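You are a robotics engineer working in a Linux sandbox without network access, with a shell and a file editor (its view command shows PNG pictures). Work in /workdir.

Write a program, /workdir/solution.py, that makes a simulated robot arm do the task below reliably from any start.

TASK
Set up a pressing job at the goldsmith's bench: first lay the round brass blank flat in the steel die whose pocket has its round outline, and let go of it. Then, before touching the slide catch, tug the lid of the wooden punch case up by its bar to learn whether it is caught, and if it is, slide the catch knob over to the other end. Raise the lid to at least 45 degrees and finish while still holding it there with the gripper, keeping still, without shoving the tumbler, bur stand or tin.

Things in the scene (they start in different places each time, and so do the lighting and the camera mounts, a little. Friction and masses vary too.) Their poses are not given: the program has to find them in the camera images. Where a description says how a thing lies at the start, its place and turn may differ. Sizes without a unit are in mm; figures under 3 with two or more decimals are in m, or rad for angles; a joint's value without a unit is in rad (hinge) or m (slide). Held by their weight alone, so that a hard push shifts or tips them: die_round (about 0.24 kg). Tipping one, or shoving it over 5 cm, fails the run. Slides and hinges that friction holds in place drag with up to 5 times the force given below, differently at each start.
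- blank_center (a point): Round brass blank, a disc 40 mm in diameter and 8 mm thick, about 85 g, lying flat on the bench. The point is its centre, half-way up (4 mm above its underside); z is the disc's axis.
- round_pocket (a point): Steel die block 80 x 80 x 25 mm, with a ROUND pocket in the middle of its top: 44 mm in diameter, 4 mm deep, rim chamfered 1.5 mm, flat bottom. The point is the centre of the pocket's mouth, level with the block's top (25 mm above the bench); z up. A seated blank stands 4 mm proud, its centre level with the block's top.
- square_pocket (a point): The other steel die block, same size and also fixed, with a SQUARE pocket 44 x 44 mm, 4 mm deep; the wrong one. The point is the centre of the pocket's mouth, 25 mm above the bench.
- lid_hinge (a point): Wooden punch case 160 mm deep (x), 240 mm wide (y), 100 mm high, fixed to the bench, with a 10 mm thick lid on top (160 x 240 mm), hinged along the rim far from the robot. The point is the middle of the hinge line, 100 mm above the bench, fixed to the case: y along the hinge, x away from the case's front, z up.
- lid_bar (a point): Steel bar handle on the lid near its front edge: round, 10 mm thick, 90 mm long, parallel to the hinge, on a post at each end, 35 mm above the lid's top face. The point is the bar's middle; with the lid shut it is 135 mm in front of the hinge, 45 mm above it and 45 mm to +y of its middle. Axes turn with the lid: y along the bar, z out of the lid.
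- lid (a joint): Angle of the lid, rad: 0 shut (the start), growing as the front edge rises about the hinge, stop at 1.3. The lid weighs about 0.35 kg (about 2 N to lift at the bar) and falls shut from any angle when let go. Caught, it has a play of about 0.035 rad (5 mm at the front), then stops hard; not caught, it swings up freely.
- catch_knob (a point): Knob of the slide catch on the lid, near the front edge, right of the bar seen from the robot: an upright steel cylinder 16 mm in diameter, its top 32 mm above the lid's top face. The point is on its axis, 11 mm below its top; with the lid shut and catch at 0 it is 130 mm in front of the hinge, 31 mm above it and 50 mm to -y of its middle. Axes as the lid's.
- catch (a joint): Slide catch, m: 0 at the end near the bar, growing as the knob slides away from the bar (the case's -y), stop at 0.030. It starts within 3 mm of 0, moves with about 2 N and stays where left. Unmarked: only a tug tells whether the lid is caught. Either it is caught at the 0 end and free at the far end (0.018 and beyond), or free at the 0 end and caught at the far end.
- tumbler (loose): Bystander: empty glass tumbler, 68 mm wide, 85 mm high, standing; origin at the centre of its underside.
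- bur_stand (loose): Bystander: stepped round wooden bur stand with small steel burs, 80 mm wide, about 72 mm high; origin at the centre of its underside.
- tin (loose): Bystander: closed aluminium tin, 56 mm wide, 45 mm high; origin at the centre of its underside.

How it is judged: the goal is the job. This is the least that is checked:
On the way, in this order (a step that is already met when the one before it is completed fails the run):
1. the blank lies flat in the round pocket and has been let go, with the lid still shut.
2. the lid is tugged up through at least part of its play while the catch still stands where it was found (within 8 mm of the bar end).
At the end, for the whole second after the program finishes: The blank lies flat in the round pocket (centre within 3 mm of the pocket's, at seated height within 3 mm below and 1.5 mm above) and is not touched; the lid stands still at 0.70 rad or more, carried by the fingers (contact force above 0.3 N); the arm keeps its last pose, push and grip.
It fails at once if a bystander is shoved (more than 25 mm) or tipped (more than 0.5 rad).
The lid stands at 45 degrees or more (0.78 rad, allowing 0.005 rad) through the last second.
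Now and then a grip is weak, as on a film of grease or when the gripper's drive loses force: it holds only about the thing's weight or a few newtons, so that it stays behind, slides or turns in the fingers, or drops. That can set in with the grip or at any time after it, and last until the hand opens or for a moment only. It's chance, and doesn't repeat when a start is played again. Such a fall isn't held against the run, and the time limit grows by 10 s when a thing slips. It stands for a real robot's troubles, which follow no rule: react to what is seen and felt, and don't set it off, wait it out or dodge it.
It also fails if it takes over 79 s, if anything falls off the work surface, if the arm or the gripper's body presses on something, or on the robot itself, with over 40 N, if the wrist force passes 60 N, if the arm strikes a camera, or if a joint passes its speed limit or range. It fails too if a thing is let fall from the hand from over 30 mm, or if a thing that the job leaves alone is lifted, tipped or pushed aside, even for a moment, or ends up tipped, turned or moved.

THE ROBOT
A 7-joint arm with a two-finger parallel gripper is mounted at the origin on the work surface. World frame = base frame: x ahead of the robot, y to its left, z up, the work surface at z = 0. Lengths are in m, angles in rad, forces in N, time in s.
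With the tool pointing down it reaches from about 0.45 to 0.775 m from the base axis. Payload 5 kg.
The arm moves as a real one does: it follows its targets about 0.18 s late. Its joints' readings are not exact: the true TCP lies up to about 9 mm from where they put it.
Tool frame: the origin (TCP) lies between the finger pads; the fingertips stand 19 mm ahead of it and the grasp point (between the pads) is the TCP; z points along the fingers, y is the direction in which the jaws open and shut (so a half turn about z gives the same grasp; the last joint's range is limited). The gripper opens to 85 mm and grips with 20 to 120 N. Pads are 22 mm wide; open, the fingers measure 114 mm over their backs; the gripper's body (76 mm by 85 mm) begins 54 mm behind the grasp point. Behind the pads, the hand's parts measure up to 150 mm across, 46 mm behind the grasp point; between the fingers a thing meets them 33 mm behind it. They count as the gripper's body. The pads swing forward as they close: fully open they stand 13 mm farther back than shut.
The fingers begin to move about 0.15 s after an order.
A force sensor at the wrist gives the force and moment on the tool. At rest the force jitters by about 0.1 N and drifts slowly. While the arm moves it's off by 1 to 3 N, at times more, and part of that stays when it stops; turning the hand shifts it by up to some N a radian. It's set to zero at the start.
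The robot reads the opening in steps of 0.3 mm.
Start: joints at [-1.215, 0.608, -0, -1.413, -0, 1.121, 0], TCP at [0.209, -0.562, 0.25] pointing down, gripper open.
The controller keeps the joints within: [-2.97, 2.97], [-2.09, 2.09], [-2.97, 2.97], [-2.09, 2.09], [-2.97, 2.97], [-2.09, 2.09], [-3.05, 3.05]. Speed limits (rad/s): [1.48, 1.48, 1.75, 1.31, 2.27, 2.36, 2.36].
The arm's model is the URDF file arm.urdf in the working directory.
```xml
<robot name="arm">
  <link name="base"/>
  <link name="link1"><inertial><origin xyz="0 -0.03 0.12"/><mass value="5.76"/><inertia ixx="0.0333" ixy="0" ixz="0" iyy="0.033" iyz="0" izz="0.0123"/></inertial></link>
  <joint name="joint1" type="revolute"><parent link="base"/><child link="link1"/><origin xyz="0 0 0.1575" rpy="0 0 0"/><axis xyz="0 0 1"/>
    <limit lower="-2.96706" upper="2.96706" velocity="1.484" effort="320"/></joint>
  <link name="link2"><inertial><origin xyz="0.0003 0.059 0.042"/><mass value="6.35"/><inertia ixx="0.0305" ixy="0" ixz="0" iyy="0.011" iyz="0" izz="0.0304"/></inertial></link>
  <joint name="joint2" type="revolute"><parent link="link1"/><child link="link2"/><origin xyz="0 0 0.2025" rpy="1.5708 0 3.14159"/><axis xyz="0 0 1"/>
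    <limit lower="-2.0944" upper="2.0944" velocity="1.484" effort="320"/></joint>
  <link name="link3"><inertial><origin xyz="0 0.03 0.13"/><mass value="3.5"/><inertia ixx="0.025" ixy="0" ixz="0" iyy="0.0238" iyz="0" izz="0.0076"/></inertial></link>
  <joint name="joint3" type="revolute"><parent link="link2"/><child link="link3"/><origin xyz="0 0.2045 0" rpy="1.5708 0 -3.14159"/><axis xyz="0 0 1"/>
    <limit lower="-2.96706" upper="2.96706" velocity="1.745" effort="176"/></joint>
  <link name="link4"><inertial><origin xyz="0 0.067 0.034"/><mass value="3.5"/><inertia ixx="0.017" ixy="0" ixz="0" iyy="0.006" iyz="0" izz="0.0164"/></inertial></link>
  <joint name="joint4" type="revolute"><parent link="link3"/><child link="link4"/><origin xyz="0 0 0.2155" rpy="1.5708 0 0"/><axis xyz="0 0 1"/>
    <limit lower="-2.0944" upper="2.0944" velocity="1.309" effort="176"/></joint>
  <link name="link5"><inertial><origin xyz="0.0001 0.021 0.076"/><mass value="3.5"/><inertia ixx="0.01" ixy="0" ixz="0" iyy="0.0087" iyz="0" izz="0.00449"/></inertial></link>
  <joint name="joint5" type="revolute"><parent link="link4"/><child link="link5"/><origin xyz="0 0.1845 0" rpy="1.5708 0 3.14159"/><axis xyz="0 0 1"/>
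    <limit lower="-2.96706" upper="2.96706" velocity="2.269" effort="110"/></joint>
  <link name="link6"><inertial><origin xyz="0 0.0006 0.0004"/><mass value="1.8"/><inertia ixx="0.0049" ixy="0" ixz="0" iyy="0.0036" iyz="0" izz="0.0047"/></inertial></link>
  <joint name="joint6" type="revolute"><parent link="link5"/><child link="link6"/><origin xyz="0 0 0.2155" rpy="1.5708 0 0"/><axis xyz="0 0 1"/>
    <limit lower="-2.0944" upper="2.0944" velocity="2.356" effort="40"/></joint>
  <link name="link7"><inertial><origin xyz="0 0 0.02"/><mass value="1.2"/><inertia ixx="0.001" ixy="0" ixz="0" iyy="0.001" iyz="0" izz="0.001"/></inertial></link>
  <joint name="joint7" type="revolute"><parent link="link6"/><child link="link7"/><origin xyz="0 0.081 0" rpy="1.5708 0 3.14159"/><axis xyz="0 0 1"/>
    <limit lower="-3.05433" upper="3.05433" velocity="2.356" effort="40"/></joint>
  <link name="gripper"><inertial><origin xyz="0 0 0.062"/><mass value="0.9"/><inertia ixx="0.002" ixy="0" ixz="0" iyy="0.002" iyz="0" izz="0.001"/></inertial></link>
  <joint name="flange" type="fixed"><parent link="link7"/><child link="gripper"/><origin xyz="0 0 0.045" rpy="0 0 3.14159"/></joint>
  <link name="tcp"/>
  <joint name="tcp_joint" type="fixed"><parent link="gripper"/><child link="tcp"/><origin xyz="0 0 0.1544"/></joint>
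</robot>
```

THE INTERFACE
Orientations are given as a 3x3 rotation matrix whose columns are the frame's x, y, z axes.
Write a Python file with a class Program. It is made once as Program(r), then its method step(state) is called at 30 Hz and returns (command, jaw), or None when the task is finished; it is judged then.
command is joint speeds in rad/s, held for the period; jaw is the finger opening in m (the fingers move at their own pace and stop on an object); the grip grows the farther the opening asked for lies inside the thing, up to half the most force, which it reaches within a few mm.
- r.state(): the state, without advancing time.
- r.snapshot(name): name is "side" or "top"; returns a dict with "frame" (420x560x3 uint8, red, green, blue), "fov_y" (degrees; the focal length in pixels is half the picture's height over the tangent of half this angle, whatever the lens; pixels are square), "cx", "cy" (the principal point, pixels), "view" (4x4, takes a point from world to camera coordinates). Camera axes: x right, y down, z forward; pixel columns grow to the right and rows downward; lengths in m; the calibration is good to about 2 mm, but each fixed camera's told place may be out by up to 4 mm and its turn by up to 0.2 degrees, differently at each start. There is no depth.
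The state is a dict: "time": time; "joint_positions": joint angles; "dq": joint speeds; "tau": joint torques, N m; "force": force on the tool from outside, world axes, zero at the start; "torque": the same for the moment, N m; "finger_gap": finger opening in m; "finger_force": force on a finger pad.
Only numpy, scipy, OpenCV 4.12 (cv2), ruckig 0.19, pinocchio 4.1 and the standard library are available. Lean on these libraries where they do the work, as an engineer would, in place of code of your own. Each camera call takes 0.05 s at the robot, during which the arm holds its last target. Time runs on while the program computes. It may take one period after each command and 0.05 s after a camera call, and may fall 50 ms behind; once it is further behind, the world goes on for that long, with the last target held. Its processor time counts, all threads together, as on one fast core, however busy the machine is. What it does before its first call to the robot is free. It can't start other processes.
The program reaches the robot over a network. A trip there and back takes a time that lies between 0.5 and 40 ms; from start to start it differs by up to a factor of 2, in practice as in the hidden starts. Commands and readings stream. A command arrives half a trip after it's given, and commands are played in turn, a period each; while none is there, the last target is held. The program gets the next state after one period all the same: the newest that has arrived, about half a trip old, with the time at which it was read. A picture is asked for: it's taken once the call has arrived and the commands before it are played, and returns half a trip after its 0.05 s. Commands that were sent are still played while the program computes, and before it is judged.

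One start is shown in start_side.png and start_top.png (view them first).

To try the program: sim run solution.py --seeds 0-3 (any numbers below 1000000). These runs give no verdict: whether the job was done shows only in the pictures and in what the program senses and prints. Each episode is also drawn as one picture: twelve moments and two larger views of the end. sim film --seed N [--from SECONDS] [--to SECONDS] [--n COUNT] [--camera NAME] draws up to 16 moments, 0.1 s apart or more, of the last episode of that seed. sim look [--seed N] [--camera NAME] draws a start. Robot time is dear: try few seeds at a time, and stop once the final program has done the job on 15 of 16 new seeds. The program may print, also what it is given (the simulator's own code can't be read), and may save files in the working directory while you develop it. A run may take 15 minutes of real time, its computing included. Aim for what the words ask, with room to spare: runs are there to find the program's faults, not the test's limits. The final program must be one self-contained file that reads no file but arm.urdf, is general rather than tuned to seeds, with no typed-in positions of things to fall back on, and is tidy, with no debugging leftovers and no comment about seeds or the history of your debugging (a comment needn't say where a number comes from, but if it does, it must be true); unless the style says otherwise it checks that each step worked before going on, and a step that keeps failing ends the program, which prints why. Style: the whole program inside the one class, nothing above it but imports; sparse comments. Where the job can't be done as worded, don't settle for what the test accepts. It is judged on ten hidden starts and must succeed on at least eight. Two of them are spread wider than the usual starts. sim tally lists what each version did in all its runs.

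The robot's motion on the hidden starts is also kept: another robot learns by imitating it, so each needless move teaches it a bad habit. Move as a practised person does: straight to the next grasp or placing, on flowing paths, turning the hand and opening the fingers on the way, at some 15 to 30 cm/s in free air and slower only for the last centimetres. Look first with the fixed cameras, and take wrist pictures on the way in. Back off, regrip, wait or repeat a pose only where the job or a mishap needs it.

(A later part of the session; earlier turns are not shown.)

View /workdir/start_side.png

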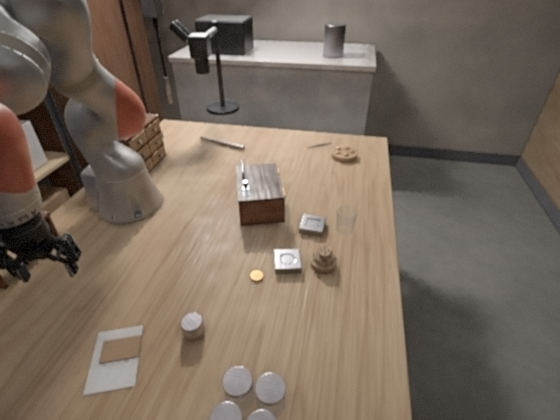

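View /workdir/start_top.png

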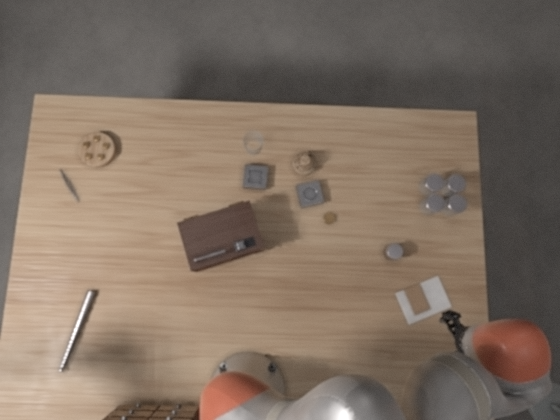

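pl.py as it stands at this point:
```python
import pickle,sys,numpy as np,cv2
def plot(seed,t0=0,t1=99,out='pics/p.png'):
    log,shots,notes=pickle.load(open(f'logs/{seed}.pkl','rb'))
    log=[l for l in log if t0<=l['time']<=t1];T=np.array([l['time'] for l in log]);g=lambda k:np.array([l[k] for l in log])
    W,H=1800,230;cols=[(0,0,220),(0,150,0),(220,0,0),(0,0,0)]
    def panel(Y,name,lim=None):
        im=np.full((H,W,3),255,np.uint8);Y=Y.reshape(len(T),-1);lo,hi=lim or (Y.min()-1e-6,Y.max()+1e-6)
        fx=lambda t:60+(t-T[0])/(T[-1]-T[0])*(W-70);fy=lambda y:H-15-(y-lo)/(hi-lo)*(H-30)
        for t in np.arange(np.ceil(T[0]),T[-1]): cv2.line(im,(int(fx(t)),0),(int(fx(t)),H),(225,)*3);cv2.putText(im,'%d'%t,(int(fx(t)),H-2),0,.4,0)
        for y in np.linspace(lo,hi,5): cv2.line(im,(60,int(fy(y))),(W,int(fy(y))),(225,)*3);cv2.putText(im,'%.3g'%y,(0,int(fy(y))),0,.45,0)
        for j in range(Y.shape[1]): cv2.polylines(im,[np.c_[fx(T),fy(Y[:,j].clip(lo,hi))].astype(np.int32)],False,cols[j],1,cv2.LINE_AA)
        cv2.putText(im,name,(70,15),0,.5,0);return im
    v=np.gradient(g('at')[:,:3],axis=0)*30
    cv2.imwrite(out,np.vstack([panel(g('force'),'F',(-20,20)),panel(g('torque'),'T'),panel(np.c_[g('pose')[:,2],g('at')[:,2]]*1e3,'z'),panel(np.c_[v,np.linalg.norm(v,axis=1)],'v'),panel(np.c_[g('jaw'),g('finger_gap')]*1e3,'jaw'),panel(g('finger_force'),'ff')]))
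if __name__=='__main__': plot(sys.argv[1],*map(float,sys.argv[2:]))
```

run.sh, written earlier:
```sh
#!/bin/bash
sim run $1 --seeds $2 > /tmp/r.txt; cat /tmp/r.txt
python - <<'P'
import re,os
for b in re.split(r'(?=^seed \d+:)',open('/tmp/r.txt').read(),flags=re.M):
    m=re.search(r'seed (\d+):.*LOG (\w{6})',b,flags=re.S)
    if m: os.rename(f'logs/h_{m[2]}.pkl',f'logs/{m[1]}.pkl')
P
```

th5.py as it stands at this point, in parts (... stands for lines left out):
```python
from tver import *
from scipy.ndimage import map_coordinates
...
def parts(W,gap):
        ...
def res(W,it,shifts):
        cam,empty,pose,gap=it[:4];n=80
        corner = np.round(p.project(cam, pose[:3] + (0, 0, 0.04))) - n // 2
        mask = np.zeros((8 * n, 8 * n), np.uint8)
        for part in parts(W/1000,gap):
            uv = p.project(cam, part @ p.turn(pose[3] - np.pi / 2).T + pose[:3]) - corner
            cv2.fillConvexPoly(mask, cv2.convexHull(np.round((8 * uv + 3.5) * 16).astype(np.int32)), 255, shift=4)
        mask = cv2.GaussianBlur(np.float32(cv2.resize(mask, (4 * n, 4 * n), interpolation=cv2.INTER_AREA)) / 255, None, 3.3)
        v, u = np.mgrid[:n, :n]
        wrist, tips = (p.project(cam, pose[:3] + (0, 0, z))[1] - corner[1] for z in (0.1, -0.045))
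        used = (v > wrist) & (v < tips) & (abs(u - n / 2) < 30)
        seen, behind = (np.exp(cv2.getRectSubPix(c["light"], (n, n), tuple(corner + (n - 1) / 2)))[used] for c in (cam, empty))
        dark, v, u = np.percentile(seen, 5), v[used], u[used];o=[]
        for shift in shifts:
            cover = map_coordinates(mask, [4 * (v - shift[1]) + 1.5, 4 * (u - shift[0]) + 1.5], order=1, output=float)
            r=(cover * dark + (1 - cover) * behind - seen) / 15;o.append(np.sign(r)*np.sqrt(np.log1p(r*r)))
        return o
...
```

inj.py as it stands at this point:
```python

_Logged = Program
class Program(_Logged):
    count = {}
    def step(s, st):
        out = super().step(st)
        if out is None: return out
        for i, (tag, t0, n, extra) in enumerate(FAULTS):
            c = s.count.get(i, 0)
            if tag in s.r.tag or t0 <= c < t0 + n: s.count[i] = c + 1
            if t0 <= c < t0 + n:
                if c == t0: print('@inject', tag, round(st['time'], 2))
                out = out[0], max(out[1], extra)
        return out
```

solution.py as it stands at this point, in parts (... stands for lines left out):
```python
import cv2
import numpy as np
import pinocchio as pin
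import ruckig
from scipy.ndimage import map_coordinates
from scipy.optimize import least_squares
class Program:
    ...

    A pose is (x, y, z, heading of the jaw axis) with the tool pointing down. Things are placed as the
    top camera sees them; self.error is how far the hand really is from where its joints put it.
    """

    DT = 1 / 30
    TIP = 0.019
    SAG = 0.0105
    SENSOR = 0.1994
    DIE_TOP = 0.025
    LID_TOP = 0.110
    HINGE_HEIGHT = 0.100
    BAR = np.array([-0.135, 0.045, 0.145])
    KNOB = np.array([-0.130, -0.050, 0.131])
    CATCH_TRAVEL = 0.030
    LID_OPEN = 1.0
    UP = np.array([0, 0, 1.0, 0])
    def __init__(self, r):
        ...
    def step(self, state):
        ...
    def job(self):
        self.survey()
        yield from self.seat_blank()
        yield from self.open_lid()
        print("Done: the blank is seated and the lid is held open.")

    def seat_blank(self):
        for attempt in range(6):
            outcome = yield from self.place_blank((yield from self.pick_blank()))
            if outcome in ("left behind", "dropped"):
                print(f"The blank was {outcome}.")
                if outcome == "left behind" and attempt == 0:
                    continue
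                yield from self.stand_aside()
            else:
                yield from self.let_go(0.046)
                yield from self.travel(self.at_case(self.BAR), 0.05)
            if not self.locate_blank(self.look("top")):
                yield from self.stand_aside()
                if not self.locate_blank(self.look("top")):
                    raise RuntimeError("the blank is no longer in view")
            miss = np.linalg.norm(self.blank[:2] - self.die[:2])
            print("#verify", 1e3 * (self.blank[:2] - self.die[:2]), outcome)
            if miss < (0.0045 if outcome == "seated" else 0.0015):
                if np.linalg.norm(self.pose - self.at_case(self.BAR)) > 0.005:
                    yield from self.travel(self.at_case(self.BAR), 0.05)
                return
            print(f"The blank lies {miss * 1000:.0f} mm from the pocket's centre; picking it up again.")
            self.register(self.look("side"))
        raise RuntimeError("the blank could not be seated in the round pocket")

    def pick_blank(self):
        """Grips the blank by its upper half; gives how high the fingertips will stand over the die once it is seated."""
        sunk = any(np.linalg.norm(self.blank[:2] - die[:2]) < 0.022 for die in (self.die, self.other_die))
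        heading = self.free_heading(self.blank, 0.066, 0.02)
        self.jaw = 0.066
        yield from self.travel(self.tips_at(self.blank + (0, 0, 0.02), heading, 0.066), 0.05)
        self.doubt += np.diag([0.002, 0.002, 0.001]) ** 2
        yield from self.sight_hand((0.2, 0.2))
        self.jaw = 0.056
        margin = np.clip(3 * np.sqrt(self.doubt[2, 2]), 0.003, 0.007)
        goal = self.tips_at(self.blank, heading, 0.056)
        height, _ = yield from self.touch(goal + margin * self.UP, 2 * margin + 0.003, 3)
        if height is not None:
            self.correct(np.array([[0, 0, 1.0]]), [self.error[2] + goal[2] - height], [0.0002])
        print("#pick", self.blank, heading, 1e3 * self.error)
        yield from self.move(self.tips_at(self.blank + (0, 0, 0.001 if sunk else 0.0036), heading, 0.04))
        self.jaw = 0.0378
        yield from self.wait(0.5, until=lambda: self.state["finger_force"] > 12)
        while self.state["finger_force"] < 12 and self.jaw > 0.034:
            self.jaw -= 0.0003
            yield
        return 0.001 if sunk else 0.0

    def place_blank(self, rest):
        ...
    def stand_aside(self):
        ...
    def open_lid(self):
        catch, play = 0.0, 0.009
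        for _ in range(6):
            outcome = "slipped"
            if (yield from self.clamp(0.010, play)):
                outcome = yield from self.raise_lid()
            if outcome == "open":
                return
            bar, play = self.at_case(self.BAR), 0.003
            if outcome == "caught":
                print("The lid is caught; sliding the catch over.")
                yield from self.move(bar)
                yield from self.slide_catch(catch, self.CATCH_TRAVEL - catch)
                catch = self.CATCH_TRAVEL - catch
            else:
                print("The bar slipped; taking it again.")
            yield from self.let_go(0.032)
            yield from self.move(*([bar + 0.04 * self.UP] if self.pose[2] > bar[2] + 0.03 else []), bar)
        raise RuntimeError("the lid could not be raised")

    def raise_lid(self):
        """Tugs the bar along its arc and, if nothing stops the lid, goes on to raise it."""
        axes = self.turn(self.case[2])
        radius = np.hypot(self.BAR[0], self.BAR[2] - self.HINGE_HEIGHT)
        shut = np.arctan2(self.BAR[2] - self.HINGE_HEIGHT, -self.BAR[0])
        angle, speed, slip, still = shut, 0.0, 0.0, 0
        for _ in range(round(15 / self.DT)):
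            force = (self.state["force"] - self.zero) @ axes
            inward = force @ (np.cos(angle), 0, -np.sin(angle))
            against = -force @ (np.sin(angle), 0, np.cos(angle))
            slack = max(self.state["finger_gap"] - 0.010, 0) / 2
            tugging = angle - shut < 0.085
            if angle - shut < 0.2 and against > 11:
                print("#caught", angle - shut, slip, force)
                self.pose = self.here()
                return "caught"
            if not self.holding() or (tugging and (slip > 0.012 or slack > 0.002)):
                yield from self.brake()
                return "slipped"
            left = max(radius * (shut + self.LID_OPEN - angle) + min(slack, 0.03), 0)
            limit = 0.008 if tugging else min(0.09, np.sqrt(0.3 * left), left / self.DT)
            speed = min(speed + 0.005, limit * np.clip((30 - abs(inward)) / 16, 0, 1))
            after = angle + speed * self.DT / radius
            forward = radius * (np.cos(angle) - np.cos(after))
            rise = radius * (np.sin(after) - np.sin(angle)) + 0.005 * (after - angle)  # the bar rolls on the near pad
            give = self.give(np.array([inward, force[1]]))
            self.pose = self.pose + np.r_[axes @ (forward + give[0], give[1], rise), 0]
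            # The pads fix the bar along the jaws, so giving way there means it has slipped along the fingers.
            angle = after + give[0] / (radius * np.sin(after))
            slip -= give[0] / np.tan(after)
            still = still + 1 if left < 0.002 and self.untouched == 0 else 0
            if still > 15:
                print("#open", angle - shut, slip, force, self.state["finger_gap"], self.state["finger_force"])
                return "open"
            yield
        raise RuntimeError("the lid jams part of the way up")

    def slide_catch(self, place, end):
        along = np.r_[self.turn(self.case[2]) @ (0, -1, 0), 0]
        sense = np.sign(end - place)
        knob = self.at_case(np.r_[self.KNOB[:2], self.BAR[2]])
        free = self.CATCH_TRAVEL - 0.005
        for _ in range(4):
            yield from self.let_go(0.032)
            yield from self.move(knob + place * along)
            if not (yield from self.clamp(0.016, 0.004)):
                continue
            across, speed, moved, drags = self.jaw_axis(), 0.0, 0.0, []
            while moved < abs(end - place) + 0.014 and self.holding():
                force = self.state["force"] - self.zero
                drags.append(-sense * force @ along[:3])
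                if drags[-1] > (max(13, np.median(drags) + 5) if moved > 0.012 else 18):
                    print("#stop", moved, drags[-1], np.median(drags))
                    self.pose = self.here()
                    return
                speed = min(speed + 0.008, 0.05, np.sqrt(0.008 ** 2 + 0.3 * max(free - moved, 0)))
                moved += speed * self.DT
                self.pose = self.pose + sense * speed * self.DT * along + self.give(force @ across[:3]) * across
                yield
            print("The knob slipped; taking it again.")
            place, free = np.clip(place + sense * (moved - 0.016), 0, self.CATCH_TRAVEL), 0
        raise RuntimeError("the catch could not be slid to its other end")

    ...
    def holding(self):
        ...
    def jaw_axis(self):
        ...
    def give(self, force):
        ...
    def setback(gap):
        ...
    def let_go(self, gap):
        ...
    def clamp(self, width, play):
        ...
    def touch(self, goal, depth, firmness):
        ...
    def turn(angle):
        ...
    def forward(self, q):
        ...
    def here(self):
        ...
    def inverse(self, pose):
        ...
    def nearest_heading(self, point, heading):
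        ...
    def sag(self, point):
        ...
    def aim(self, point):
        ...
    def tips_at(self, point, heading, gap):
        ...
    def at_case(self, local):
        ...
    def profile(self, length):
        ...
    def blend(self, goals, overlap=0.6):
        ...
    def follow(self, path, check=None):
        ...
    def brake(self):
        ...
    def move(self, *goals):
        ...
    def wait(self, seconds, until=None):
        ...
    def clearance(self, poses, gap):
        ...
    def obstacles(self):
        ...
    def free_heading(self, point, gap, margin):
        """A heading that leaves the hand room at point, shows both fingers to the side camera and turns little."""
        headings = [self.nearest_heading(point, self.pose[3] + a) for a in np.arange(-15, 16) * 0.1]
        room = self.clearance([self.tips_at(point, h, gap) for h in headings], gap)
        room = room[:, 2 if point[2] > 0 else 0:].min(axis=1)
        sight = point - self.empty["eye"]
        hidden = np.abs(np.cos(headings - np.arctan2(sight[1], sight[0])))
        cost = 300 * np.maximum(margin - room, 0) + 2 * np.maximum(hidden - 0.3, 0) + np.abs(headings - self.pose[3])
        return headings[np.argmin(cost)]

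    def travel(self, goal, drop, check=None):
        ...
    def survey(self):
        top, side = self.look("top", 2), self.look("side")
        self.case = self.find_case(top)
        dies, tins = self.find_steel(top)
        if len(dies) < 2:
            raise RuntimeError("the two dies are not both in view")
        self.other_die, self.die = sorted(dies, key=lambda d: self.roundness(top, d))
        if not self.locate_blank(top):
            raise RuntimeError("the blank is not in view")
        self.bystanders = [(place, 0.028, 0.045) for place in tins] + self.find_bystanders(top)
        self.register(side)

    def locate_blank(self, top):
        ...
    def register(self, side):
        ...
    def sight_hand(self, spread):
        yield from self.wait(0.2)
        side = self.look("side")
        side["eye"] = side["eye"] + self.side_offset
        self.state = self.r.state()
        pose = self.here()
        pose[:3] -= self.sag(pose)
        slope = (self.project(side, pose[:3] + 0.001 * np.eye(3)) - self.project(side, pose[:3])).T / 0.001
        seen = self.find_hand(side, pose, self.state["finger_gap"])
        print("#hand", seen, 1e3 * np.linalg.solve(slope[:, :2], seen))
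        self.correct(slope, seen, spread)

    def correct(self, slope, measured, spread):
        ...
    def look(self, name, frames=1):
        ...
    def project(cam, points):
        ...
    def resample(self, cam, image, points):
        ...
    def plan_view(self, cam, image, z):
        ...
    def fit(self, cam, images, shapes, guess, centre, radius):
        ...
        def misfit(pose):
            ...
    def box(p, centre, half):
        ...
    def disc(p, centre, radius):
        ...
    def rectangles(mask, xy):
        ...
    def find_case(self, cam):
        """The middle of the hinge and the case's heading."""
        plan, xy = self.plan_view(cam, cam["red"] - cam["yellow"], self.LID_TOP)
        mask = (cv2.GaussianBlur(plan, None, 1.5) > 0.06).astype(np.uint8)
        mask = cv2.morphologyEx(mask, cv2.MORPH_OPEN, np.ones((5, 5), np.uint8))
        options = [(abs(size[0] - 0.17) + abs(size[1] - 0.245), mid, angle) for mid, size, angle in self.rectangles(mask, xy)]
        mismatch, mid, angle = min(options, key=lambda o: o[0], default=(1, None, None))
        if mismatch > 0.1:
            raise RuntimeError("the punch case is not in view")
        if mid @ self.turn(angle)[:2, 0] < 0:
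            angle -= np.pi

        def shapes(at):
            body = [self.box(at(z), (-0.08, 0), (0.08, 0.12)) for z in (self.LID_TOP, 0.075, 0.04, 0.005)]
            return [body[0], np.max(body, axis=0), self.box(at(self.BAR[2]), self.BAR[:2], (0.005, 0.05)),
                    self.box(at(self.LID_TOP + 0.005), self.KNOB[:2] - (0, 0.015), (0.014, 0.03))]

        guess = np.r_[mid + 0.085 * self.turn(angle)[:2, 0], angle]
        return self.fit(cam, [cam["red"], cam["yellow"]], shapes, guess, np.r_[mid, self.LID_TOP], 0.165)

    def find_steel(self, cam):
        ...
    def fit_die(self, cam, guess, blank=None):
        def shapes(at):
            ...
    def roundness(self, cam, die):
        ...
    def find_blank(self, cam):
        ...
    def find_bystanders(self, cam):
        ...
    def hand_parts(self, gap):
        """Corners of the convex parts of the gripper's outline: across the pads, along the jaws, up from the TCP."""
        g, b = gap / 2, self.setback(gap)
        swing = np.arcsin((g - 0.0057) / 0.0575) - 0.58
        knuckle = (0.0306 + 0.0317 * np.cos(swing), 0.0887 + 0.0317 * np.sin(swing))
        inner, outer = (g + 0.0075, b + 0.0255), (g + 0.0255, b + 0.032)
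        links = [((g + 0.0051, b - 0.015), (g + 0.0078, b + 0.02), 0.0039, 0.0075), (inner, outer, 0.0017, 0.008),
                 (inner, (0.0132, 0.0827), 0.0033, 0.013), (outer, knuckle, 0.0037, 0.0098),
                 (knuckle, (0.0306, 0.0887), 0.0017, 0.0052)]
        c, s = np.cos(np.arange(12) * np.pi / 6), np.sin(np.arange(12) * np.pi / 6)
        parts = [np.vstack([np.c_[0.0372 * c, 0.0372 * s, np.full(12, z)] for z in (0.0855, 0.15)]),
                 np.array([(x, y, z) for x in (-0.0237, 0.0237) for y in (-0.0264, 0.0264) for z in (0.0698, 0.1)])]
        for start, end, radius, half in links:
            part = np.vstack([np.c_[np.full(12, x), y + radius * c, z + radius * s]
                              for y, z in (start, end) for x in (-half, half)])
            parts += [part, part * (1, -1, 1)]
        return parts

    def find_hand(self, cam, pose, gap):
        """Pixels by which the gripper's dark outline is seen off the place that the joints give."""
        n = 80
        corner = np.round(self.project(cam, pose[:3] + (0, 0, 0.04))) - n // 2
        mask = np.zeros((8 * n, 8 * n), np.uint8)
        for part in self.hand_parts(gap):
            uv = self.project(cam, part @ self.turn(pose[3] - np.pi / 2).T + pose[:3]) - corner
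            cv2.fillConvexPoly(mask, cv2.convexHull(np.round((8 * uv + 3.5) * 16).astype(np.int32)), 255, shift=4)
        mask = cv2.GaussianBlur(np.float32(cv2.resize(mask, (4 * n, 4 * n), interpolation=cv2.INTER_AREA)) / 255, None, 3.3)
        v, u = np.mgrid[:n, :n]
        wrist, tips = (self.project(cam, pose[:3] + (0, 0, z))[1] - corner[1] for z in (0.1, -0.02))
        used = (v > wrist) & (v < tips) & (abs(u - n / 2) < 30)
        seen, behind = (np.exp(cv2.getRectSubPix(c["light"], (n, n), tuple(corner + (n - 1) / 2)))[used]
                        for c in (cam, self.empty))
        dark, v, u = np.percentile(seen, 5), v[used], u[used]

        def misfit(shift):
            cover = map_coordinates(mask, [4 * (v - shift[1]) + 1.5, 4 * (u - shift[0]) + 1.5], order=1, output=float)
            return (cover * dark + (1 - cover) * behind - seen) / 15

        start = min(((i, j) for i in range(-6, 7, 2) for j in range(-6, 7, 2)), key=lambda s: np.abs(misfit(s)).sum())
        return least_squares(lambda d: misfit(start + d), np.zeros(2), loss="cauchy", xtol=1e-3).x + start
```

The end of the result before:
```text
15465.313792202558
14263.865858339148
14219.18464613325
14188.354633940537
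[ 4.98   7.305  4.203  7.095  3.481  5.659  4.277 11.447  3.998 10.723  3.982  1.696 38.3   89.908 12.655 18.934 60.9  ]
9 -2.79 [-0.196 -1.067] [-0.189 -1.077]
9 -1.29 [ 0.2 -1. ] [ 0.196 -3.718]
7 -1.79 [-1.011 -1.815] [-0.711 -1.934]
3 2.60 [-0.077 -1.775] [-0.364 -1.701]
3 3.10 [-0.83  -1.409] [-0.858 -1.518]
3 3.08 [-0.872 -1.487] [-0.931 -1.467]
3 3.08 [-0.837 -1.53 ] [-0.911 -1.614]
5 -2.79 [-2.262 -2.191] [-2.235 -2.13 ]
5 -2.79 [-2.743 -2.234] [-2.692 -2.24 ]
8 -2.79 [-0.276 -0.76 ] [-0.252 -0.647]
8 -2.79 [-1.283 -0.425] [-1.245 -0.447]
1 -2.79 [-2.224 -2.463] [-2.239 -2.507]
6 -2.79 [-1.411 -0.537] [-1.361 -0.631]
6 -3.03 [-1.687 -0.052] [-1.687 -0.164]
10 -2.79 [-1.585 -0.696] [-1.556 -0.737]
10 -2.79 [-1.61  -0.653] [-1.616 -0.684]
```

```bash
cd /workdir; python - <<'E'
t=open('solution.py').read()
def rep(a,b):
    global t
    assert t.count(a)==1,(t.count(a),a)
    t=t.replace(a,b)
def between(a,b,new):
    global t
    i=t.index(a);j=t.index(b,i);t=t[:i]+new+t[j:]
between("        links = [((g + 0.0051","        for start, end, radius, half in links","""        links = [((g + 0.005, b - 0.015), (g + 0.0073, b + 0.02), 0.0042, 0.007), (inner, outer, 0.0035, 0.0057),
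                 (inner, (0.0132, 0.0827), 0.0043, 0.0114), (outer, knuckle, 0.004, 0.0107),
                 (knuckle, (0.0306, 0.0887), 0.004, 0.0017)]
        c, s = np.cos(np.arange(12) * np.pi / 6), np.sin(np.arange(12) * np.pi / 6)
        palm = [(x, y, 0.061) for x in (-0.0127, 0.0127) for y in (-0.019, 0.019)]
        parts = [np.vstack([np.c_[0.0383 * c, 0.0383 * s, np.full(12, z)] for z in (0.09, 0.15)] + [palm])]
""")
rep("for z in (0.1, -0.02))","for z in (0.1, -0.045))")
between("        heading = self.free_heading(self.blank","        print(\"#pick\"","""        self.doubt += np.diag([0.002, 0.002, 0.001]) ** 2
        heading = self.free_heading(self.blank, 0.066, 0.006 + 2 * np.sqrt(self.doubt.diagonal()[:2].max()))
        self.jaw = 0.066
        yield from self.travel(self.tips_at(self.blank + (0, 0, 0.02), heading, 0.066), 0.05)
        yield from self.sight_hand((0.2, 0.2))
        axis = self.jaw_axis()[:3]
        for self.jaw in (np.clip(0.048 + 5 * np.sqrt(axis @ self.doubt @ axis), 0.056, 0.074), 0.08):
            goal = self.tips_at(self.blank, heading, self.jaw)
            height, _ = yield from self.touch(np.r_[goal[:2], min(goal[2] + 0.0095, self.pose[2]), heading], 0.02, 3)
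            if height is None or height - goal[2] < 0.005:
                break
            # A finger may have landed on the blank; go on with the hand wider.
            self.jaw = 0.08
            yield from self.wait(0.4)
        if height is not None:
            self.correct(np.array([[0, 0, 1.0]]), [self.error[2] + goal[2] - height], [0.0002])
""")
rep("""        self.correct(slope, seen, spread)
""","""        spread = np.array(spread) + (0, 25 * max(self.edge_on(pose, pose[3]) - 0.85, 0))
        surprise = seen - slope @ self.error
        if surprise @ np.linalg.solve(slope @ self.doubt @ slope.T + np.diag(spread) ** 2, surprise) < 20:
            self.correct(slope, seen, spread)

    def edge_on(self, point, heading):
        \"\"\"0 when the side camera sees the fingers side by side, 1 when one hides the other.\"\"\"
        sight = point[:2] - self.empty["eye"][:2]
        return np.abs(np.cos(heading - np.arctan2(sight[1], sight[0])))
""")
between('        sight = point - self.empty["eye"]',"        return headings[","""        hidden = self.edge_on(point, np.array(headings))
        cost = (300 * np.maximum(margin - room, 0) + np.abs(headings - self.pose[3])
                + 2 * np.maximum(hidden - 0.3, 0) + 10 * np.maximum(hidden - 0.85, 0))
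""")
rep("""            if not self.holding() or (tugging and (slip > 0.012 or slack > 0.002)):
                yield from self.brake()""","""            # Fingers forced apart would jam a low lid when they close again, so the bar is taken afresh.
            if not self.holding() or (tugging and slip > 0.012) or (angle - shut < 0.7 and slack > 0.0005):
                self.jaw = 0.036
                yield from self.brake()""")
rep("""            yield from self.let_go(0.032)
            yield from self.move(*(""","""            yield from self.let_go(max(self.jaw, 0.032))
            yield from self.move(*(""")
rep("""            still = still + 1 if left < 0.002 and self.untouched == 0 else 0
            if still > 15:""","""            still = still + [slack] if left < 0.002 and self.untouched == 0 else []
            if len(still) > 15 and np.ptp(still[-15:]) < 0.0004:""")
rep("angle, speed, slip, still = shut, 0.0, 0.0, 0","angle, speed, slip, still = shut, 0.0, 0.0, []")
open('solution.py','w').write(t)
t=open('inj.py').read()
t=t.replace("if tag in s.r.tag or","if s.r.tag and tag in s.r.tag or").replace("max(out[1], extra)","max(out[1], extra if extra>0 else 0.009-extra*(c-t0+1))")
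open('inj.py','w').write(t)
E
mk(){ (cat solution.py logger.py; echo "FAULTS=$1"; cat inj.py) > $2; }
mk "[('place_blank/travel',26,5,0.044),('raise_lid',72,8,-0.0013)]" f1.py
mk "[('place_blank/travel',1,6,0.044),('raise_lid',85,20,-0.003)]" f2.py
mk "[('place_blank/travel',35,6,0.044)]" f3.py
(./run.sh f1.py 9; ./run.sh f2.py 10; ./run.sh f3.py 11-12 ) | grep -v -e '#travel' -e '#hand' -e '#score'
```

```text
seed 9: ran (41.49 s, 0.69 s of it while the program computed)
  peaks (forces smoothed over 0.04 s; joint_speed as a share of its limit): {'wrist_N': 24.38, 'joint_speed': 0.62}
  printed:
    #pick [ 0.547 -0.135  0.   ] -2.7856904418176276 [-2.474  5.549 -0.104]
    @inject place_blank/travel 8.12
    The blank was dropped.
    #verify [-63.981 -28.448] dropped
    The blank lies 70 mm from the pocket's centre; picking it up again.
    #pick [ 0.611 -0.092  0.   ] -4.085690441817627 [-2.278  5.693  0.162]
    #place [ 0.675 -0.064  0.165] -3.2856904418176276 [-0.394 -0.02   0.001] 0.038125 21.44600808620453
    #high 2.6934431166256574 [  6.557 -20.339]
    #high 1.1783827234603943 [-10.02    1.172]
    #verify [ 0.56  -1.118] seated
    #clamp 0.012199999999999999 -1.0 0.009455 18.02560865879059 [ 2.722  3.288 -0.989]
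    #caught 0.05034206346295744 -0.00031090782774256874 [  1.411  -0.892 -14.127]
    The lid is caught; sliding the catch over.
    #clamp 0.016774999999999998 -1.0 0.015555 12.434777319431305 [2.679 4.161 0.424]
    #stop 0.030817871184977863 14.29090666035393 9.083072201669706
    #clamp 0.010065 -1.0 0.009455 15.370228439569473 [ 2.354  2.069 -0.74 ]
    @inject raise_lid 33.96
    The bar slipped; taking it again.
    #clamp 0.0 0 0.009455 12.39123210310936 [-0.779 -0.871  2.987]
    #open 1.0 0.0009899963457705406 [-2.49   4.686 -1.397] 0.009455 17.467217445373535
    Done: the blank is seated and the lid is held open.
    LOG 19a92e
seed 9 drawn, picture: /workdir/pics/film_41_9.png
1 run
seed 10: ran (26.11 s, 0.07 s of it while the program computed)
  peaks (forces smoothed over 0.04 s; joint_speed as a share of its limit): {'wrist_N': 29.63, 'joint_speed': 0.73}
  printed:
    #pick [ 0.428 -0.112  0.   ] -2.785764598394496 [-6.888  2.752 -0.416]
    @inject place_blank/travel 6.42
    The blank was left behind.
    #pick [ 0.428 -0.112  0.   ] -2.785764598394496 [-6.578  2.629 -0.368]
    #place [ 0.713 -0.012  0.189] -2.785764598394496 [0.857 0.273 0.005] 0.038125 21.5434268116951
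    #high -0.7432934823685539 [18.572 14.058]
    #verify [0.203 0.48 ] seated
    #clamp 0.014334999999999999 -1.0 0.009455 17.8042271733284 [ 3.308  3.181 -1.124]
    @inject raise_lid 23.05
    #open 1.160685297099988 0.000779262064966289 [-1.244 -0.127  0.932] 0.009455 17.32380598783493
    Done: the blank is seated and the lid is held open.
    LOG cf4461
seed 10 drawn, picture: /workdir/pics/film_42_10.png
1 run
seed 11: ran (29.37 s, 1.93 s of it while the program computed)
  peaks (forces smoothed over 0.04 s; joint_speed as a share of its limit): {'wrist_N': 21.19, 'joint_speed': 0.42}
  printed:
    #pick [ 0.545 -0.137  0.   ] -2.7857857762216205 [-11.691   3.999  -0.213]
    @inject place_blank/travel 9.46
    The blank was dropped.
    #verify [-0.075 -1.205] dropped
    #clamp 0.00976 1.0 0.009455 16.971023976802826 [-3.238 -0.423  3.296]
    #caught 0.04693524394185139 0.00014629763518686617 [ -0.786   1.464 -13.859]
    The lid is caught; sliding the catch over.
    #clamp 0.017995 -1.0 0.01525 15.128622651100159 [ 4.109 -1.199  1.906]
    #stop 0.03241787118497785 13.907666749455894 2.69364010673451
    #clamp 0.00976 1.0 0.009455 17.034830152988434 [-3.154 -0.529  3.247]
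    #open 1.0001638881973096 0.0008610875172158912 [-2.006  1.74  -2.984] 0.009455 17.230540215969086
    Done: the blank is seated and the lid is held open.
    LOG f70be0
seed 12: ran (29.46 s, 0.33 s of it while the program computed)
  peaks (forces smoothed over 0.04 s; joint_speed as a share of its limit): {'wrist_N': 18.21, 'joint_speed': 0.39}
  printed:
    #pick [ 0.529 -0.086  0.   ] -2.785849376409025 [-7.695  7.439 -0.301]
    @inject place_blank/travel 8.06
    The blank was dropped.
    #verify [1.971 1.4  ] dropped
    The blank lies 2 mm from the pocket's centre; picking it up again.
    #pick [ 0.564 -0.17   0.025] -2.785849376409025 [-6.115  8.921 -0.032]
    #place [ 0.562 -0.171  1.912] -2.785849376409025 [0.   0.02 0.  ] 0.038125 18.21982651948929
    #high 0.042735934233567585 [-4.6   -1.858]
    #verify [-0.179  1.333] seated
    #clamp 0.014945 1.0 0.009455 18.975487053394318 [-4.546  1.509  3.981]
    #open 1.000136029882415 0.0010051719286440213 [-1.866 -1.815 -3.165] 0.009455 17.276098430156708
    Done: the blank is seated and the lid is held open.
    LOG 4c83a5
seed 11 drawn, picture: /workdir/pics/film_44_11.png
seed 12 drawn, picture: /workdir/pics/film_44_12.png
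2 run
```

```bash
cd /workdir; cat > gaps.py <<'E'
import pickle,sys,numpy as np
for s in sys.argv[1:]:
    log,_,_=pickle.load(open(f'logs/{s}.pkl','rb'))
    print(s,[(round(a['time'],1),round(b['time']-a['time'],2),a['tag'].split('/')[-2:]) for a,b in zip(log,log[1:]) if b['time']-a['time']>.09])
E
python gaps.py 9 10 11 12; python pl.py 11
```

View /workdir/pics/film_44_11.png

```text
9 [(0.0, 0.97, ['job']), (4.2, 0.12, ['sight_hand', 'wait']), (11.0, 0.21, ['stand_aside', 'wait']), (13.6, 0.12, ['sight_hand', 'wait']), (18.9, 0.12, ['sight_hand', 'wait']), (24.1, 0.12, ['travel', 'follow'])]
10 [(0.0, 0.31, ['job']), (3.4, 0.11, ['sight_hand', 'wait']), (8.3, 0.11, ['sight_hand', 'wait']), (13.9, 0.12, ['sight_hand', 'wait']), (18.6, 0.11, ['travel', 'follow'])]
11 [(0.0, 2.04, ['job']), (5.2, 0.12, ['sight_hand', 'wait']), (12.3, 0.25, ['stand_aside', 'wait'])]
12 [(0.0, 0.52, ['job']), (3.9, 0.18, ['sight_hand', 'wait']), (10.9, 0.18, ['stand_aside', 'wait']), (13.5, 0.11, ['sight_hand', 'wait']), (17.8, 0.11, ['sight_hand', 'wait']), (22.5, 0.11, ['travel', 'follow'])]
```

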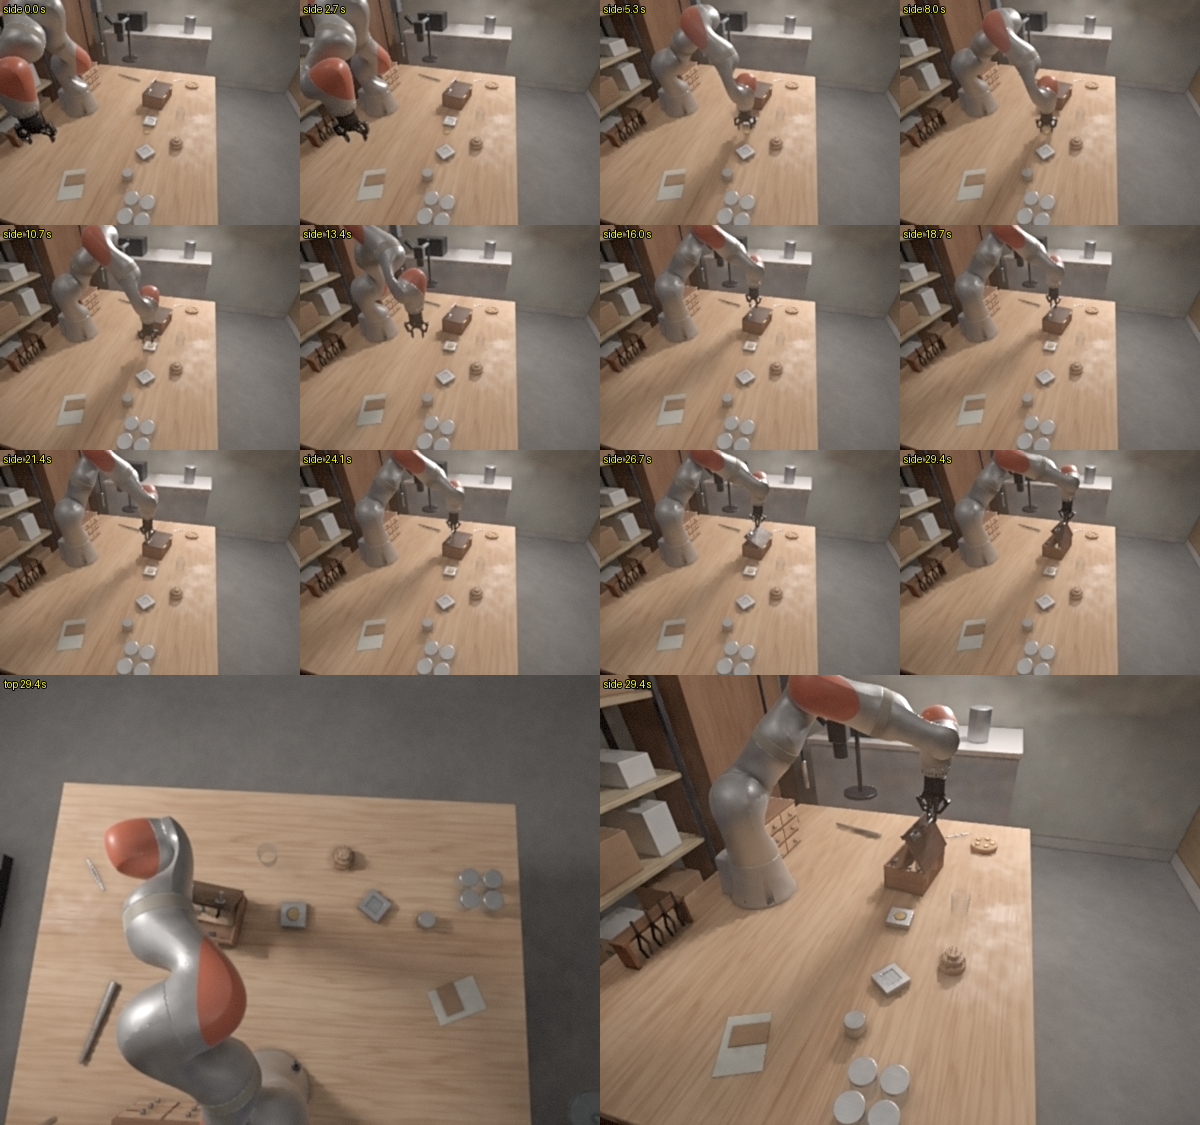

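```bash
cd /workdir; python - <<'E'
import re
t=open('solution.py').read()
t=''.join(l for l in t.splitlines(True) if 'print("#' not in l and '#dbg' not in l)
def rep(a,b):
    global t
    assert t.count(a)==1,(t.count(a),a)
    t=t.replace(a,b)
def between(a,b,new):
    global t
    i=t.index(a);j=t.index(b,i);t=t[:i]+new+t[j:]
rep("SAG = 0.0105","SAG = 0.0088  # droop of the arm per square metre of reach")
rep("    SENSOR = 0.1994\n","    SENSOR = 0.1994  # from the force sensor to the TCP\n")
rep("min(slack, 0.03)","min(slack, 0.02)")
between("        axis = self.jaw_axis()[:3]\n        for self.jaw","        if height is not None:","""        axis = self.jaw_axis()[:3]
        self.jaw = np.clip(0.048 + 5 * np.sqrt(axis @ self.doubt @ axis), 0.056, 0.074)
        goal = self.tips_at(self.blank, heading, self.jaw)
        height, _ = yield from self.touch(goal + 0.0095 * self.UP, 0.02, 3)
        if height is not None and height - goal[2] > 0.005:
            # A finger may have landed on the blank; go on with the hand wider.
            self.jaw = 0.08
            yield from self.wait(0.4)
            goal = self.tips_at(self.blank, heading, self.jaw)
            height, _ = yield from self.touch(self.pose, 0.02, 3)
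""")
rep("""            outcome = yield from self.place_blank((yield from self.pick_blank()))
""","""            rest = yield from self.pick_blank()
            outcome = yield from self.place_blank(rest)
""")
rep("""            if miss < (0.0045 if outcome == "seated" else 0.0015):
""","""            if miss < (0.0045 if outcome == "seated" else 0.0015):
                print(f"The blank is in the round pocket, seen {miss * 1000:.1f} mm from its centre.")
""")
rep("""                return "open"
""","""                print(f"The lid is held at {np.degrees(angle - shut):.0f} degrees with {self.state['finger_force']:.0f} N of grip.")
                return "open"
""")
rep("""        print("Done: the blank is seated and the lid is held open.")\n""","")
between('        plan, xy = self.plan_view(cam, cam["red"] - cam["yellow"], self.LID_TOP)',"        mismatch, mid, angle","""        red, xy = self.plan_view(cam, cam["red"], self.LID_TOP)
        yellow, _ = self.plan_view(cam, cam["yellow"], self.LID_TOP)
        reddish = cv2.GaussianBlur(red - yellow, None, 1.5) > 0.06
        glaring = cv2.GaussianBlur(yellow, None, 1.5) < -0.08
        options = []
        for mask in (reddish, reddish | glaring):
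            mask = cv2.morphologyEx(mask.astype(np.uint8), cv2.MORPH_OPEN, np.ones((5, 5), np.uint8))
            options += [(abs(size[0] - 0.17) + abs(size[1] - 0.245), mid, angle)
                        for mid, size, angle in self.rectangles(mask, xy)]
""")
rep("sorted(dies, key=lambda d: self.roundness(top, d))","sorted(\n            dies, key=lambda d: self.roundness(top, d) + 0.5 * self.roundness(side, self.fit_die(side, d)))")
rep("""        along = np.r_[self.turn""","""        \"\"\"Takes the knob at place and slides it until the stop at end is felt.\"\"\"
        along = np.r_[self.turn""")
rep("""            yield from self.move(*([bar + 0.04 * self.UP] if self.pose[2] > bar[2] + 0.03 else []), bar)
""","""            above = [bar + 0.04 * self.UP] if self.pose[2] > bar[2] + 0.03 else []
            yield from self.move(*above, bar)
""")
open('solution.py','w').write(t)
E
cat > t5.py <<'E'
exec(open('tv2.py').read().split('for k in')[0])
import cv2,copy
worst=[]
for k in range(24):
    p=Program(R(k));p.survey();c,d,b=p.case,p.die,p.blank;row=[]
    cam=p.look('top');lid=np.array([(0,.12,.11),(0,-.12,.11),(-.16,-.12,.11),(-.16,.12,.11)])@p.turn(c[2]).T+[c[0],c[1],0]
    m=np.zeros((420,560),np.uint8);cv2.fillConvexPoly(m,np.int32(p.project(cam,lid)*16),1,shift=4);m=cv2.GaussianBlur(m.astype(float),None,1)[...,None]
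    for name,f in (('glare',lambda a:np.sqrt(a**2+m*110**2)),('dim',lambda a:a*.55),('bright',lambda a:a*1.35),('tint',lambda a:a*[.9,1,1.1])):
        r=R(k)
        for n in('top','side'):
            for s in r.d[n]:
                if name!='glare' or n=='top': s['frame']=f(s['frame'].astype(float)).clip(0,255).astype(np.uint8)
        q=Program(r)
        try: q.survey();row+=[1e3*np.abs(q.case-c)[:2].max(),1e3*np.abs(q.die-d)[:2].max(),1e3*np.abs(q.blank-b).max()]
        except RuntimeError as e: print(k,name,e);row+=[np.nan]*3
    worst.append(row)
    if k==0: print(d)
print(np.nanmax(worst,0).reshape(4,3))
for g in ([.38,-.05,.02],[.36,.15,.146],[.78,-.1,.05],[.6,.5,.25],[.25,.42,.146]):
  for h in(-1.2,0,1.2):
    p=Program(R(0));p.survey();goal=np.r_[g,p.nearest_heading(g,h)];e=0;v=0
    for pose in p.blend([goal+.05*p.UP,goal]):
        q=p.inverse(pose);v=max(v,np.max(abs(q-p.q)*30/p.model.velocityLimit));p.q=q;e=max(e,np.linalg.norm(p.forward(q)[:3]-pose[:3]))
    print(g,h,'err %.4f speed %.2f'%(e,v),q)
E
OMP_NUM_THREADS=1 python t5.py; sed -n 1,260p solution.py
```

```text
[ 0.531 -0.137  3.174]
[[  5.301   0.004   0.   ]
 [  0.396   0.13    0.582]
 [  0.207   0.063   0.269]
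 [358.612   0.134   0.479]]
[0.38, -0.05, 0.02] -1.2 err 0.0000 speed 0.60 [-0.131  0.723  0.    -2.072 -0.     0.455  2.64 ]
[0.38, -0.05, 0.02] 0 err 0.0000 speed 0.52 [-0.131  0.723  0.    -2.072 -0.     0.455  1.44 ]
[0.38, -0.05, 0.02] 1.2 err 0.0000 speed 0.52 [-0.131  0.723  0.    -2.072 -0.     0.455  0.24 ]
[0.36, 0.15, 0.146] -1.2 err 0.0024 speed 0.57 [ 0.395  0.418  0.    -2.073 -0.     0.732  0.024]
[0.36, 0.15, 0.146] 0 err 0.0024 speed 0.57 [ 0.395  0.418  0.    -2.073 -0.     0.732  1.966]
[0.36, 0.15, 0.146] 1.2 err 0.0024 speed 0.57 [ 0.395  0.418  0.    -2.073 -0.     0.732  0.766]
[0.78, -0.1, 0.05] -1.2 err 0.0000 speed 0.73 [-0.128  1.331  0.    -0.57  -0.     1.241  2.643]
[0.78, -0.1, 0.05] 0 err 0.0000 speed 0.73 [-0.128  1.331  0.    -0.57  -0.     1.241  1.443]
[0.78, -0.1, 0.05] 1.2 err 0.0000 speed 0.73 [-0.128  1.331  0.    -0.57  -0.     1.241  0.243]
[0.6, 0.5, 0.25] -1.2 err 0.0000 speed 1.08 [ 0.695  1.137  0.    -0.449 -0.     1.555  0.324]
[0.6, 0.5, 0.25] 0 err 0.0000 speed 1.08 [ 0.695  1.137  0.    -0.449 -0.     1.555  2.266]
[0.6, 0.5, 0.25] 1.2 err 0.0000 speed 1.08 [ 0.695  1.137  0.    -0.449 -0.     1.555  1.066]
[0.25, 0.42, 0.146] -1.2 err 0.0292 speed 0.78 [ 1.034  0.542  0.    -1.852 -0.     0.748  0.663]
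[0.25, 0.42, 0.146] 0 err 0.0292 speed 0.78 [ 1.034  0.542  0.    -1.852 -0.     0.748  2.605]
[0.25, 0.42, 0.146] 1.2 err 0.0292 speed 0.78 [ 1.034  0.542  0.    -1.852 -0.     0.748  1.405]
import cv2
import numpy as np
import pinocchio as pin
import ruckig
from scipy.ndimage import map_coordinates
from scipy.optimize import least_squares


class Program:
    """Seats the blank in the round die, frees the case's lid if it is caught, and holds the lid open.

    A pose is (x, y, z, heading of the jaw axis) with the tool pointing down. Things are placed as the
    top camera sees them; self.error is how far the hand really is from where its joints put it.
    """

    DT = 1 / 30
    TIP = 0.019
    SAG = 0.0088  # droop of the arm per square metre of reach
    SENSOR = 0.1994  # from the force sensor to the TCP
    DIE_TOP = 0.025
    LID_TOP = 0.110
    HINGE_HEIGHT = 0.100
    BAR = np.array([-0.135, 0.045, 0.145])
    KNOB = np.array([-0.130, -0.050, 0.131])
    CATCH_TRAVEL = 0.030
    LID_OPEN = 1.0
    UP = np.array([0, 0, 1.0, 0])

    def __init__(self, r):
        cv2.setNumThreads(1)
        self.r = r
        self.model = pin.buildModelFromUrdf("arm.urdf")
        self.data = self.model.createData()
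        self.frame = self.model.getFrameId("tcp")
        self.state = r.state()
        self.q = np.array(self.state["joint_positions"], float)
        self.pose = self.forward(self.q)
        self.stride = np.zeros(4)
        self.jaw = 0.085
        self.untouched = 3
        self.error = np.zeros(3)
        self.doubt = np.diag([0.007, 0.007, 0.0025]) ** 2
        self.script = self.job()

    def step(self, state):
        self.state = state
        self.untouched = 0 if state["finger_force"] > 0.02 else self.untouched + 1
        before = self.pose
        try:
            next(self.script)
        except StopIteration:
            return None
        except RuntimeError as reason:
            print("Stopped:", reason)
            return None
        self.stride = self.pose - before
        speed = (self.inverse(self.pose) - self.q) / self.DT
        speed /= max(1, np.max(np.abs(speed) / (0.85 * self.model.velocityLimit)))
        self.q = self.q + speed * self.DT
        return speed, self.jaw

    # ---- the job

    def job(self):
        self.survey()
        yield from self.seat_blank()
        yield from self.open_lid()

    def seat_blank(self):
        for attempt in range(6):
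            rest = yield from self.pick_blank()
            outcome = yield from self.place_blank(rest)
            if outcome in ("left behind", "dropped"):
                print(f"The blank was {outcome}.")
                if outcome == "left behind" and attempt == 0:
                    continue
                yield from self.stand_aside()
            else:
                yield from self.let_go(0.046)
                yield from self.travel(self.at_case(self.BAR), 0.05)
            if not self.locate_blank(self.look("top")):
                yield from self.stand_aside()
                if not self.locate_blank(self.look("top")):
                    raise RuntimeError("the blank is no longer in view")
            miss = np.linalg.norm(self.blank[:2] - self.die[:2])
            if miss < (0.0045 if outcome == "seated" else 0.0015):
                print(f"The blank is in the round pocket, seen {miss * 1000:.1f} mm from its centre.")
                if np.linalg.norm(self.pose - self.at_case(self.BAR)) > 0.005:
                    yield from self.travel(self.at_case(self.BAR), 0.05)
                return
            print(f"The blank lies {miss * 1000:.0f} mm from the pocket's centre; picking it up again.")
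            self.register(self.look("side"))
        raise RuntimeError("the blank could not be seated in the round pocket")

    def pick_blank(self):
        """Grips the blank by its upper half; gives how high the fingertips will stand over the die once it is seated."""
        sunk = any(np.linalg.norm(self.blank[:2] - die[:2]) < 0.022 for die in (self.die, self.other_die))
        self.doubt += np.diag([0.002, 0.002, 0.001]) ** 2
        heading = self.free_heading(self.blank, 0.066, 0.006 + 2 * np.sqrt(self.doubt.diagonal()[:2].max()))
        self.jaw = 0.066
        yield from self.travel(self.tips_at(self.blank + (0, 0, 0.02), heading, 0.066), 0.05)
        yield from self.sight_hand((0.2, 0.2))
        axis = self.jaw_axis()[:3]
        self.jaw = np.clip(0.048 + 5 * np.sqrt(axis @ self.doubt @ axis), 0.056, 0.074)
        goal = self.tips_at(self.blank, heading, self.jaw)
        height, _ = yield from self.touch(goal + 0.0095 * self.UP, 0.02, 3)
        if height is not None and height - goal[2] > 0.005:
            # A finger may have landed on the blank; go on with the hand wider.
            self.jaw = 0.08
            yield from self.wait(0.4)
            goal = self.tips_at(self.blank, heading, self.jaw)
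            height, _ = yield from self.touch(self.pose, 0.02, 3)
        if height is not None:
            self.correct(np.array([[0, 0, 1.0]]), [self.error[2] + goal[2] - height], [0.0002])
        yield from self.move(self.tips_at(self.blank + (0, 0, 0.001 if sunk else 0.0036), heading, 0.04))
        self.jaw = 0.0378
        yield from self.wait(0.5, until=lambda: self.state["finger_force"] > 12)
        while self.state["finger_force"] < 12 and self.jaw > 0.034:
            self.jaw -= 0.0003
            yield
        return 0.001 if sunk else 0.0

    def place_blank(self, rest):
        if not self.holding():
            return "dropped"
        pocket, gripped = np.r_[self.die[:2], self.DIE_TOP], self.pose
        heading = self.free_heading(pocket, 0.046, 0.012)
        if not (yield from self.travel(self.tips_at(pocket + (0, 0, 0.011), heading, 0.04), 0.015, self.holding)):
            lifted = self.here()[2] - gripped[2]
            yield from self.brake()
            return "left behind" if lifted < 0.012 and self.blank[2] == 0 else "dropped"
        self.doubt = np.diag([0.002, 0.002, 0.0003]) ** 2
        yield from self.sight_hand((0.3, 0.8))
        seated = self.tips_at(pocket + (0, 0, rest), heading, 0.04)
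        goal, firmness, before = seated + 0.005 * self.UP, 4, np.inf
        for _ in range(6):
            if not self.holding():
                return "dropped"
            height, lever = yield from self.touch(goal, goal[2] - seated[2] + 0.004, firmness)
            if height is None:
                break
            high = height - seated[2]
            if self.holding() and (high < 0.0013 or (high < 0.0025 and abs(high - before) < 0.0003)):
                return "seated"
            if high > 0.005:
                # Higher than the rim: the blank has tilted in the fingers and is pressed level.
                goal, firmness = self.pose, 10
            else:
                # On the rim: the pocket lies on the side away from the contact.
                goal, before = self.pose - np.r_[0.002 * lever / np.linalg.norm(lever), 0, 0], high
        return "laid down" if self.holding() else "dropped"

    def stand_aside(self):
        bearing = np.arctan2(self.pose[1], self.pose[0]) - 0.6
        self.jaw = 0.046
        yield from self.travel(np.r_[0.5 * np.cos(bearing), 0.5 * np.sin(bearing), 0.2, self.pose[3]], 0)
        yield from self.wait(0.2)

    def open_lid(self):
        catch, play = 0.0, 0.009
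        for _ in range(6):
            outcome = "slipped"
            if (yield from self.clamp(0.010, play)):
                outcome = yield from self.raise_lid()
            if outcome == "open":
                return
            bar, play = self.at_case(self.BAR), 0.003
            if outcome == "caught":
                print("The lid is caught; sliding the catch over.")
                yield from self.move(bar)
                yield from self.slide_catch(catch, self.CATCH_TRAVEL - catch)
                catch = self.CATCH_TRAVEL - catch
            else:
                print("The bar slipped; taking it again.")
            yield from self.let_go(max(self.jaw, 0.032))
            above = [bar + 0.04 * self.UP] if self.pose[2] > bar[2] + 0.03 else []
            yield from self.move(*above, bar)
        raise RuntimeError("the lid could not be raised")

    def raise_lid(self):
        """Tugs the bar along its arc and, if nothing stops the lid, goes on to raise it."""
        axes = self.turn(self.case[2])
        radius = np.hypot(self.BAR[0], self.BAR[2] - self.HINGE_HEIGHT)
        shut = np.arctan2(self.BAR[2] - self.HINGE_HEIGHT, -self.BAR[0])
        angle, speed, slip, still = shut, 0.0, 0.0, []
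        for _ in range(round(15 / self.DT)):
            force = (self.state["force"] - self.zero) @ axes
            inward = force @ (np.cos(angle), 0, -np.sin(angle))
            against = -force @ (np.sin(angle), 0, np.cos(angle))
            slack = max(self.state["finger_gap"] - 0.010, 0) / 2
            tugging = angle - shut < 0.085
            if angle - shut < 0.2 and against > 11:
                self.pose = self.here()
                return "caught"
            # Fingers forced apart would jam a low lid when they close again, so the bar is taken afresh.
            if not self.holding() or (tugging and slip > 0.012) or (angle - shut < 0.7 and slack > 0.0005):
                self.jaw = 0.036
                yield from self.brake()
                return "slipped"
            left = max(radius * (shut + self.LID_OPEN - angle) + min(slack, 0.02), 0)
            limit = 0.008 if tugging else min(0.09, np.sqrt(0.3 * left), left / self.DT)
            speed = min(speed + 0.005, limit * np.clip((30 - abs(inward)) / 16, 0, 1))
            after = angle + speed * self.DT / radius
            forward = radius * (np.cos(angle) - np.cos(after))
            rise = radius * (np.sin(after) - np.sin(angle)) + 0.005 * (after - angle)  # the bar rolls on the near pad
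            give = self.give(np.array([inward, force[1]]))
            self.pose = self.pose + np.r_[axes @ (forward + give[0], give[1], rise), 0]
            # The pads fix the bar along the jaws, so giving way there means it has slipped along the fingers.
            angle = after + give[0] / (radius * np.sin(after))
            slip -= give[0] / np.tan(after)
            still = still + [slack] if left < 0.002 and self.untouched == 0 else []
            if len(still) > 15 and np.ptp(still[-15:]) < 0.0004:
                print(f"The lid is held at {np.degrees(angle - shut):.0f} degrees with {self.state['finger_force']:.0f} N of grip.")
                return "open"
            yield
        raise RuntimeError("the lid jams part of the way up")

    def slide_catch(self, place, end):
        """Takes the knob at place and slides it until the stop at end is felt."""
        along = np.r_[self.turn(self.case[2]) @ (0, -1, 0), 0]
        sense = np.sign(end - place)
        knob = self.at_case(np.r_[self.KNOB[:2], self.BAR[2]])
        free = self.CATCH_TRAVEL - 0.005
        for _ in range(4):
            yield from self.let_go(0.032)
            yield from self.move(knob + place * along)
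            if not (yield from self.clamp(0.016, 0.004)):
                continue
            across, speed, moved, drags = self.jaw_axis(), 0.0, 0.0, []
            while moved < abs(end - place) + 0.014 and self.holding():
                force = self.state["force"] - self.zero
                drags.append(-sense * force @ along[:3])
                if drags[-1] > (max(13, np.median(drags) + 5) if moved > 0.012 else 18):
                    self.pose = self.here()
                    return
                speed = min(speed + 0.008, 0.05, np.sqrt(0.008 ** 2 + 0.3 * max(free - moved, 0)))
                moved += speed * self.DT
                self.pose = self.pose + sense * speed * self.DT * along + self.give(force @ across[:3]) * across
                yield
            print("The knob slipped; taking it again.")
            place, free = np.clip(place + sense * (moved - 0.016), 0, self.CATCH_TRAVEL), 0
        raise RuntimeError("the catch could not be slid to its other end")

    # ---- hand

    def holding(self):
        return self.untouched < 3

    def jaw_axis(self):
        return np.array([np.cos(self.pose[3]), np.sin(self.pose[3]), 0, 0])

    def give(self, force):
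        """How far to yield to a force in one period."""
        return 0.00014 * self.DT * (force - np.clip(force, -1.5, 1.5))

    @staticmethod
    def setback(gap):
        """How far the pads stand behind their shut position."""
        return 0.0572 - np.sqrt(0.0575 ** 2 - (gap / 2 - 0.0057) ** 2)
```

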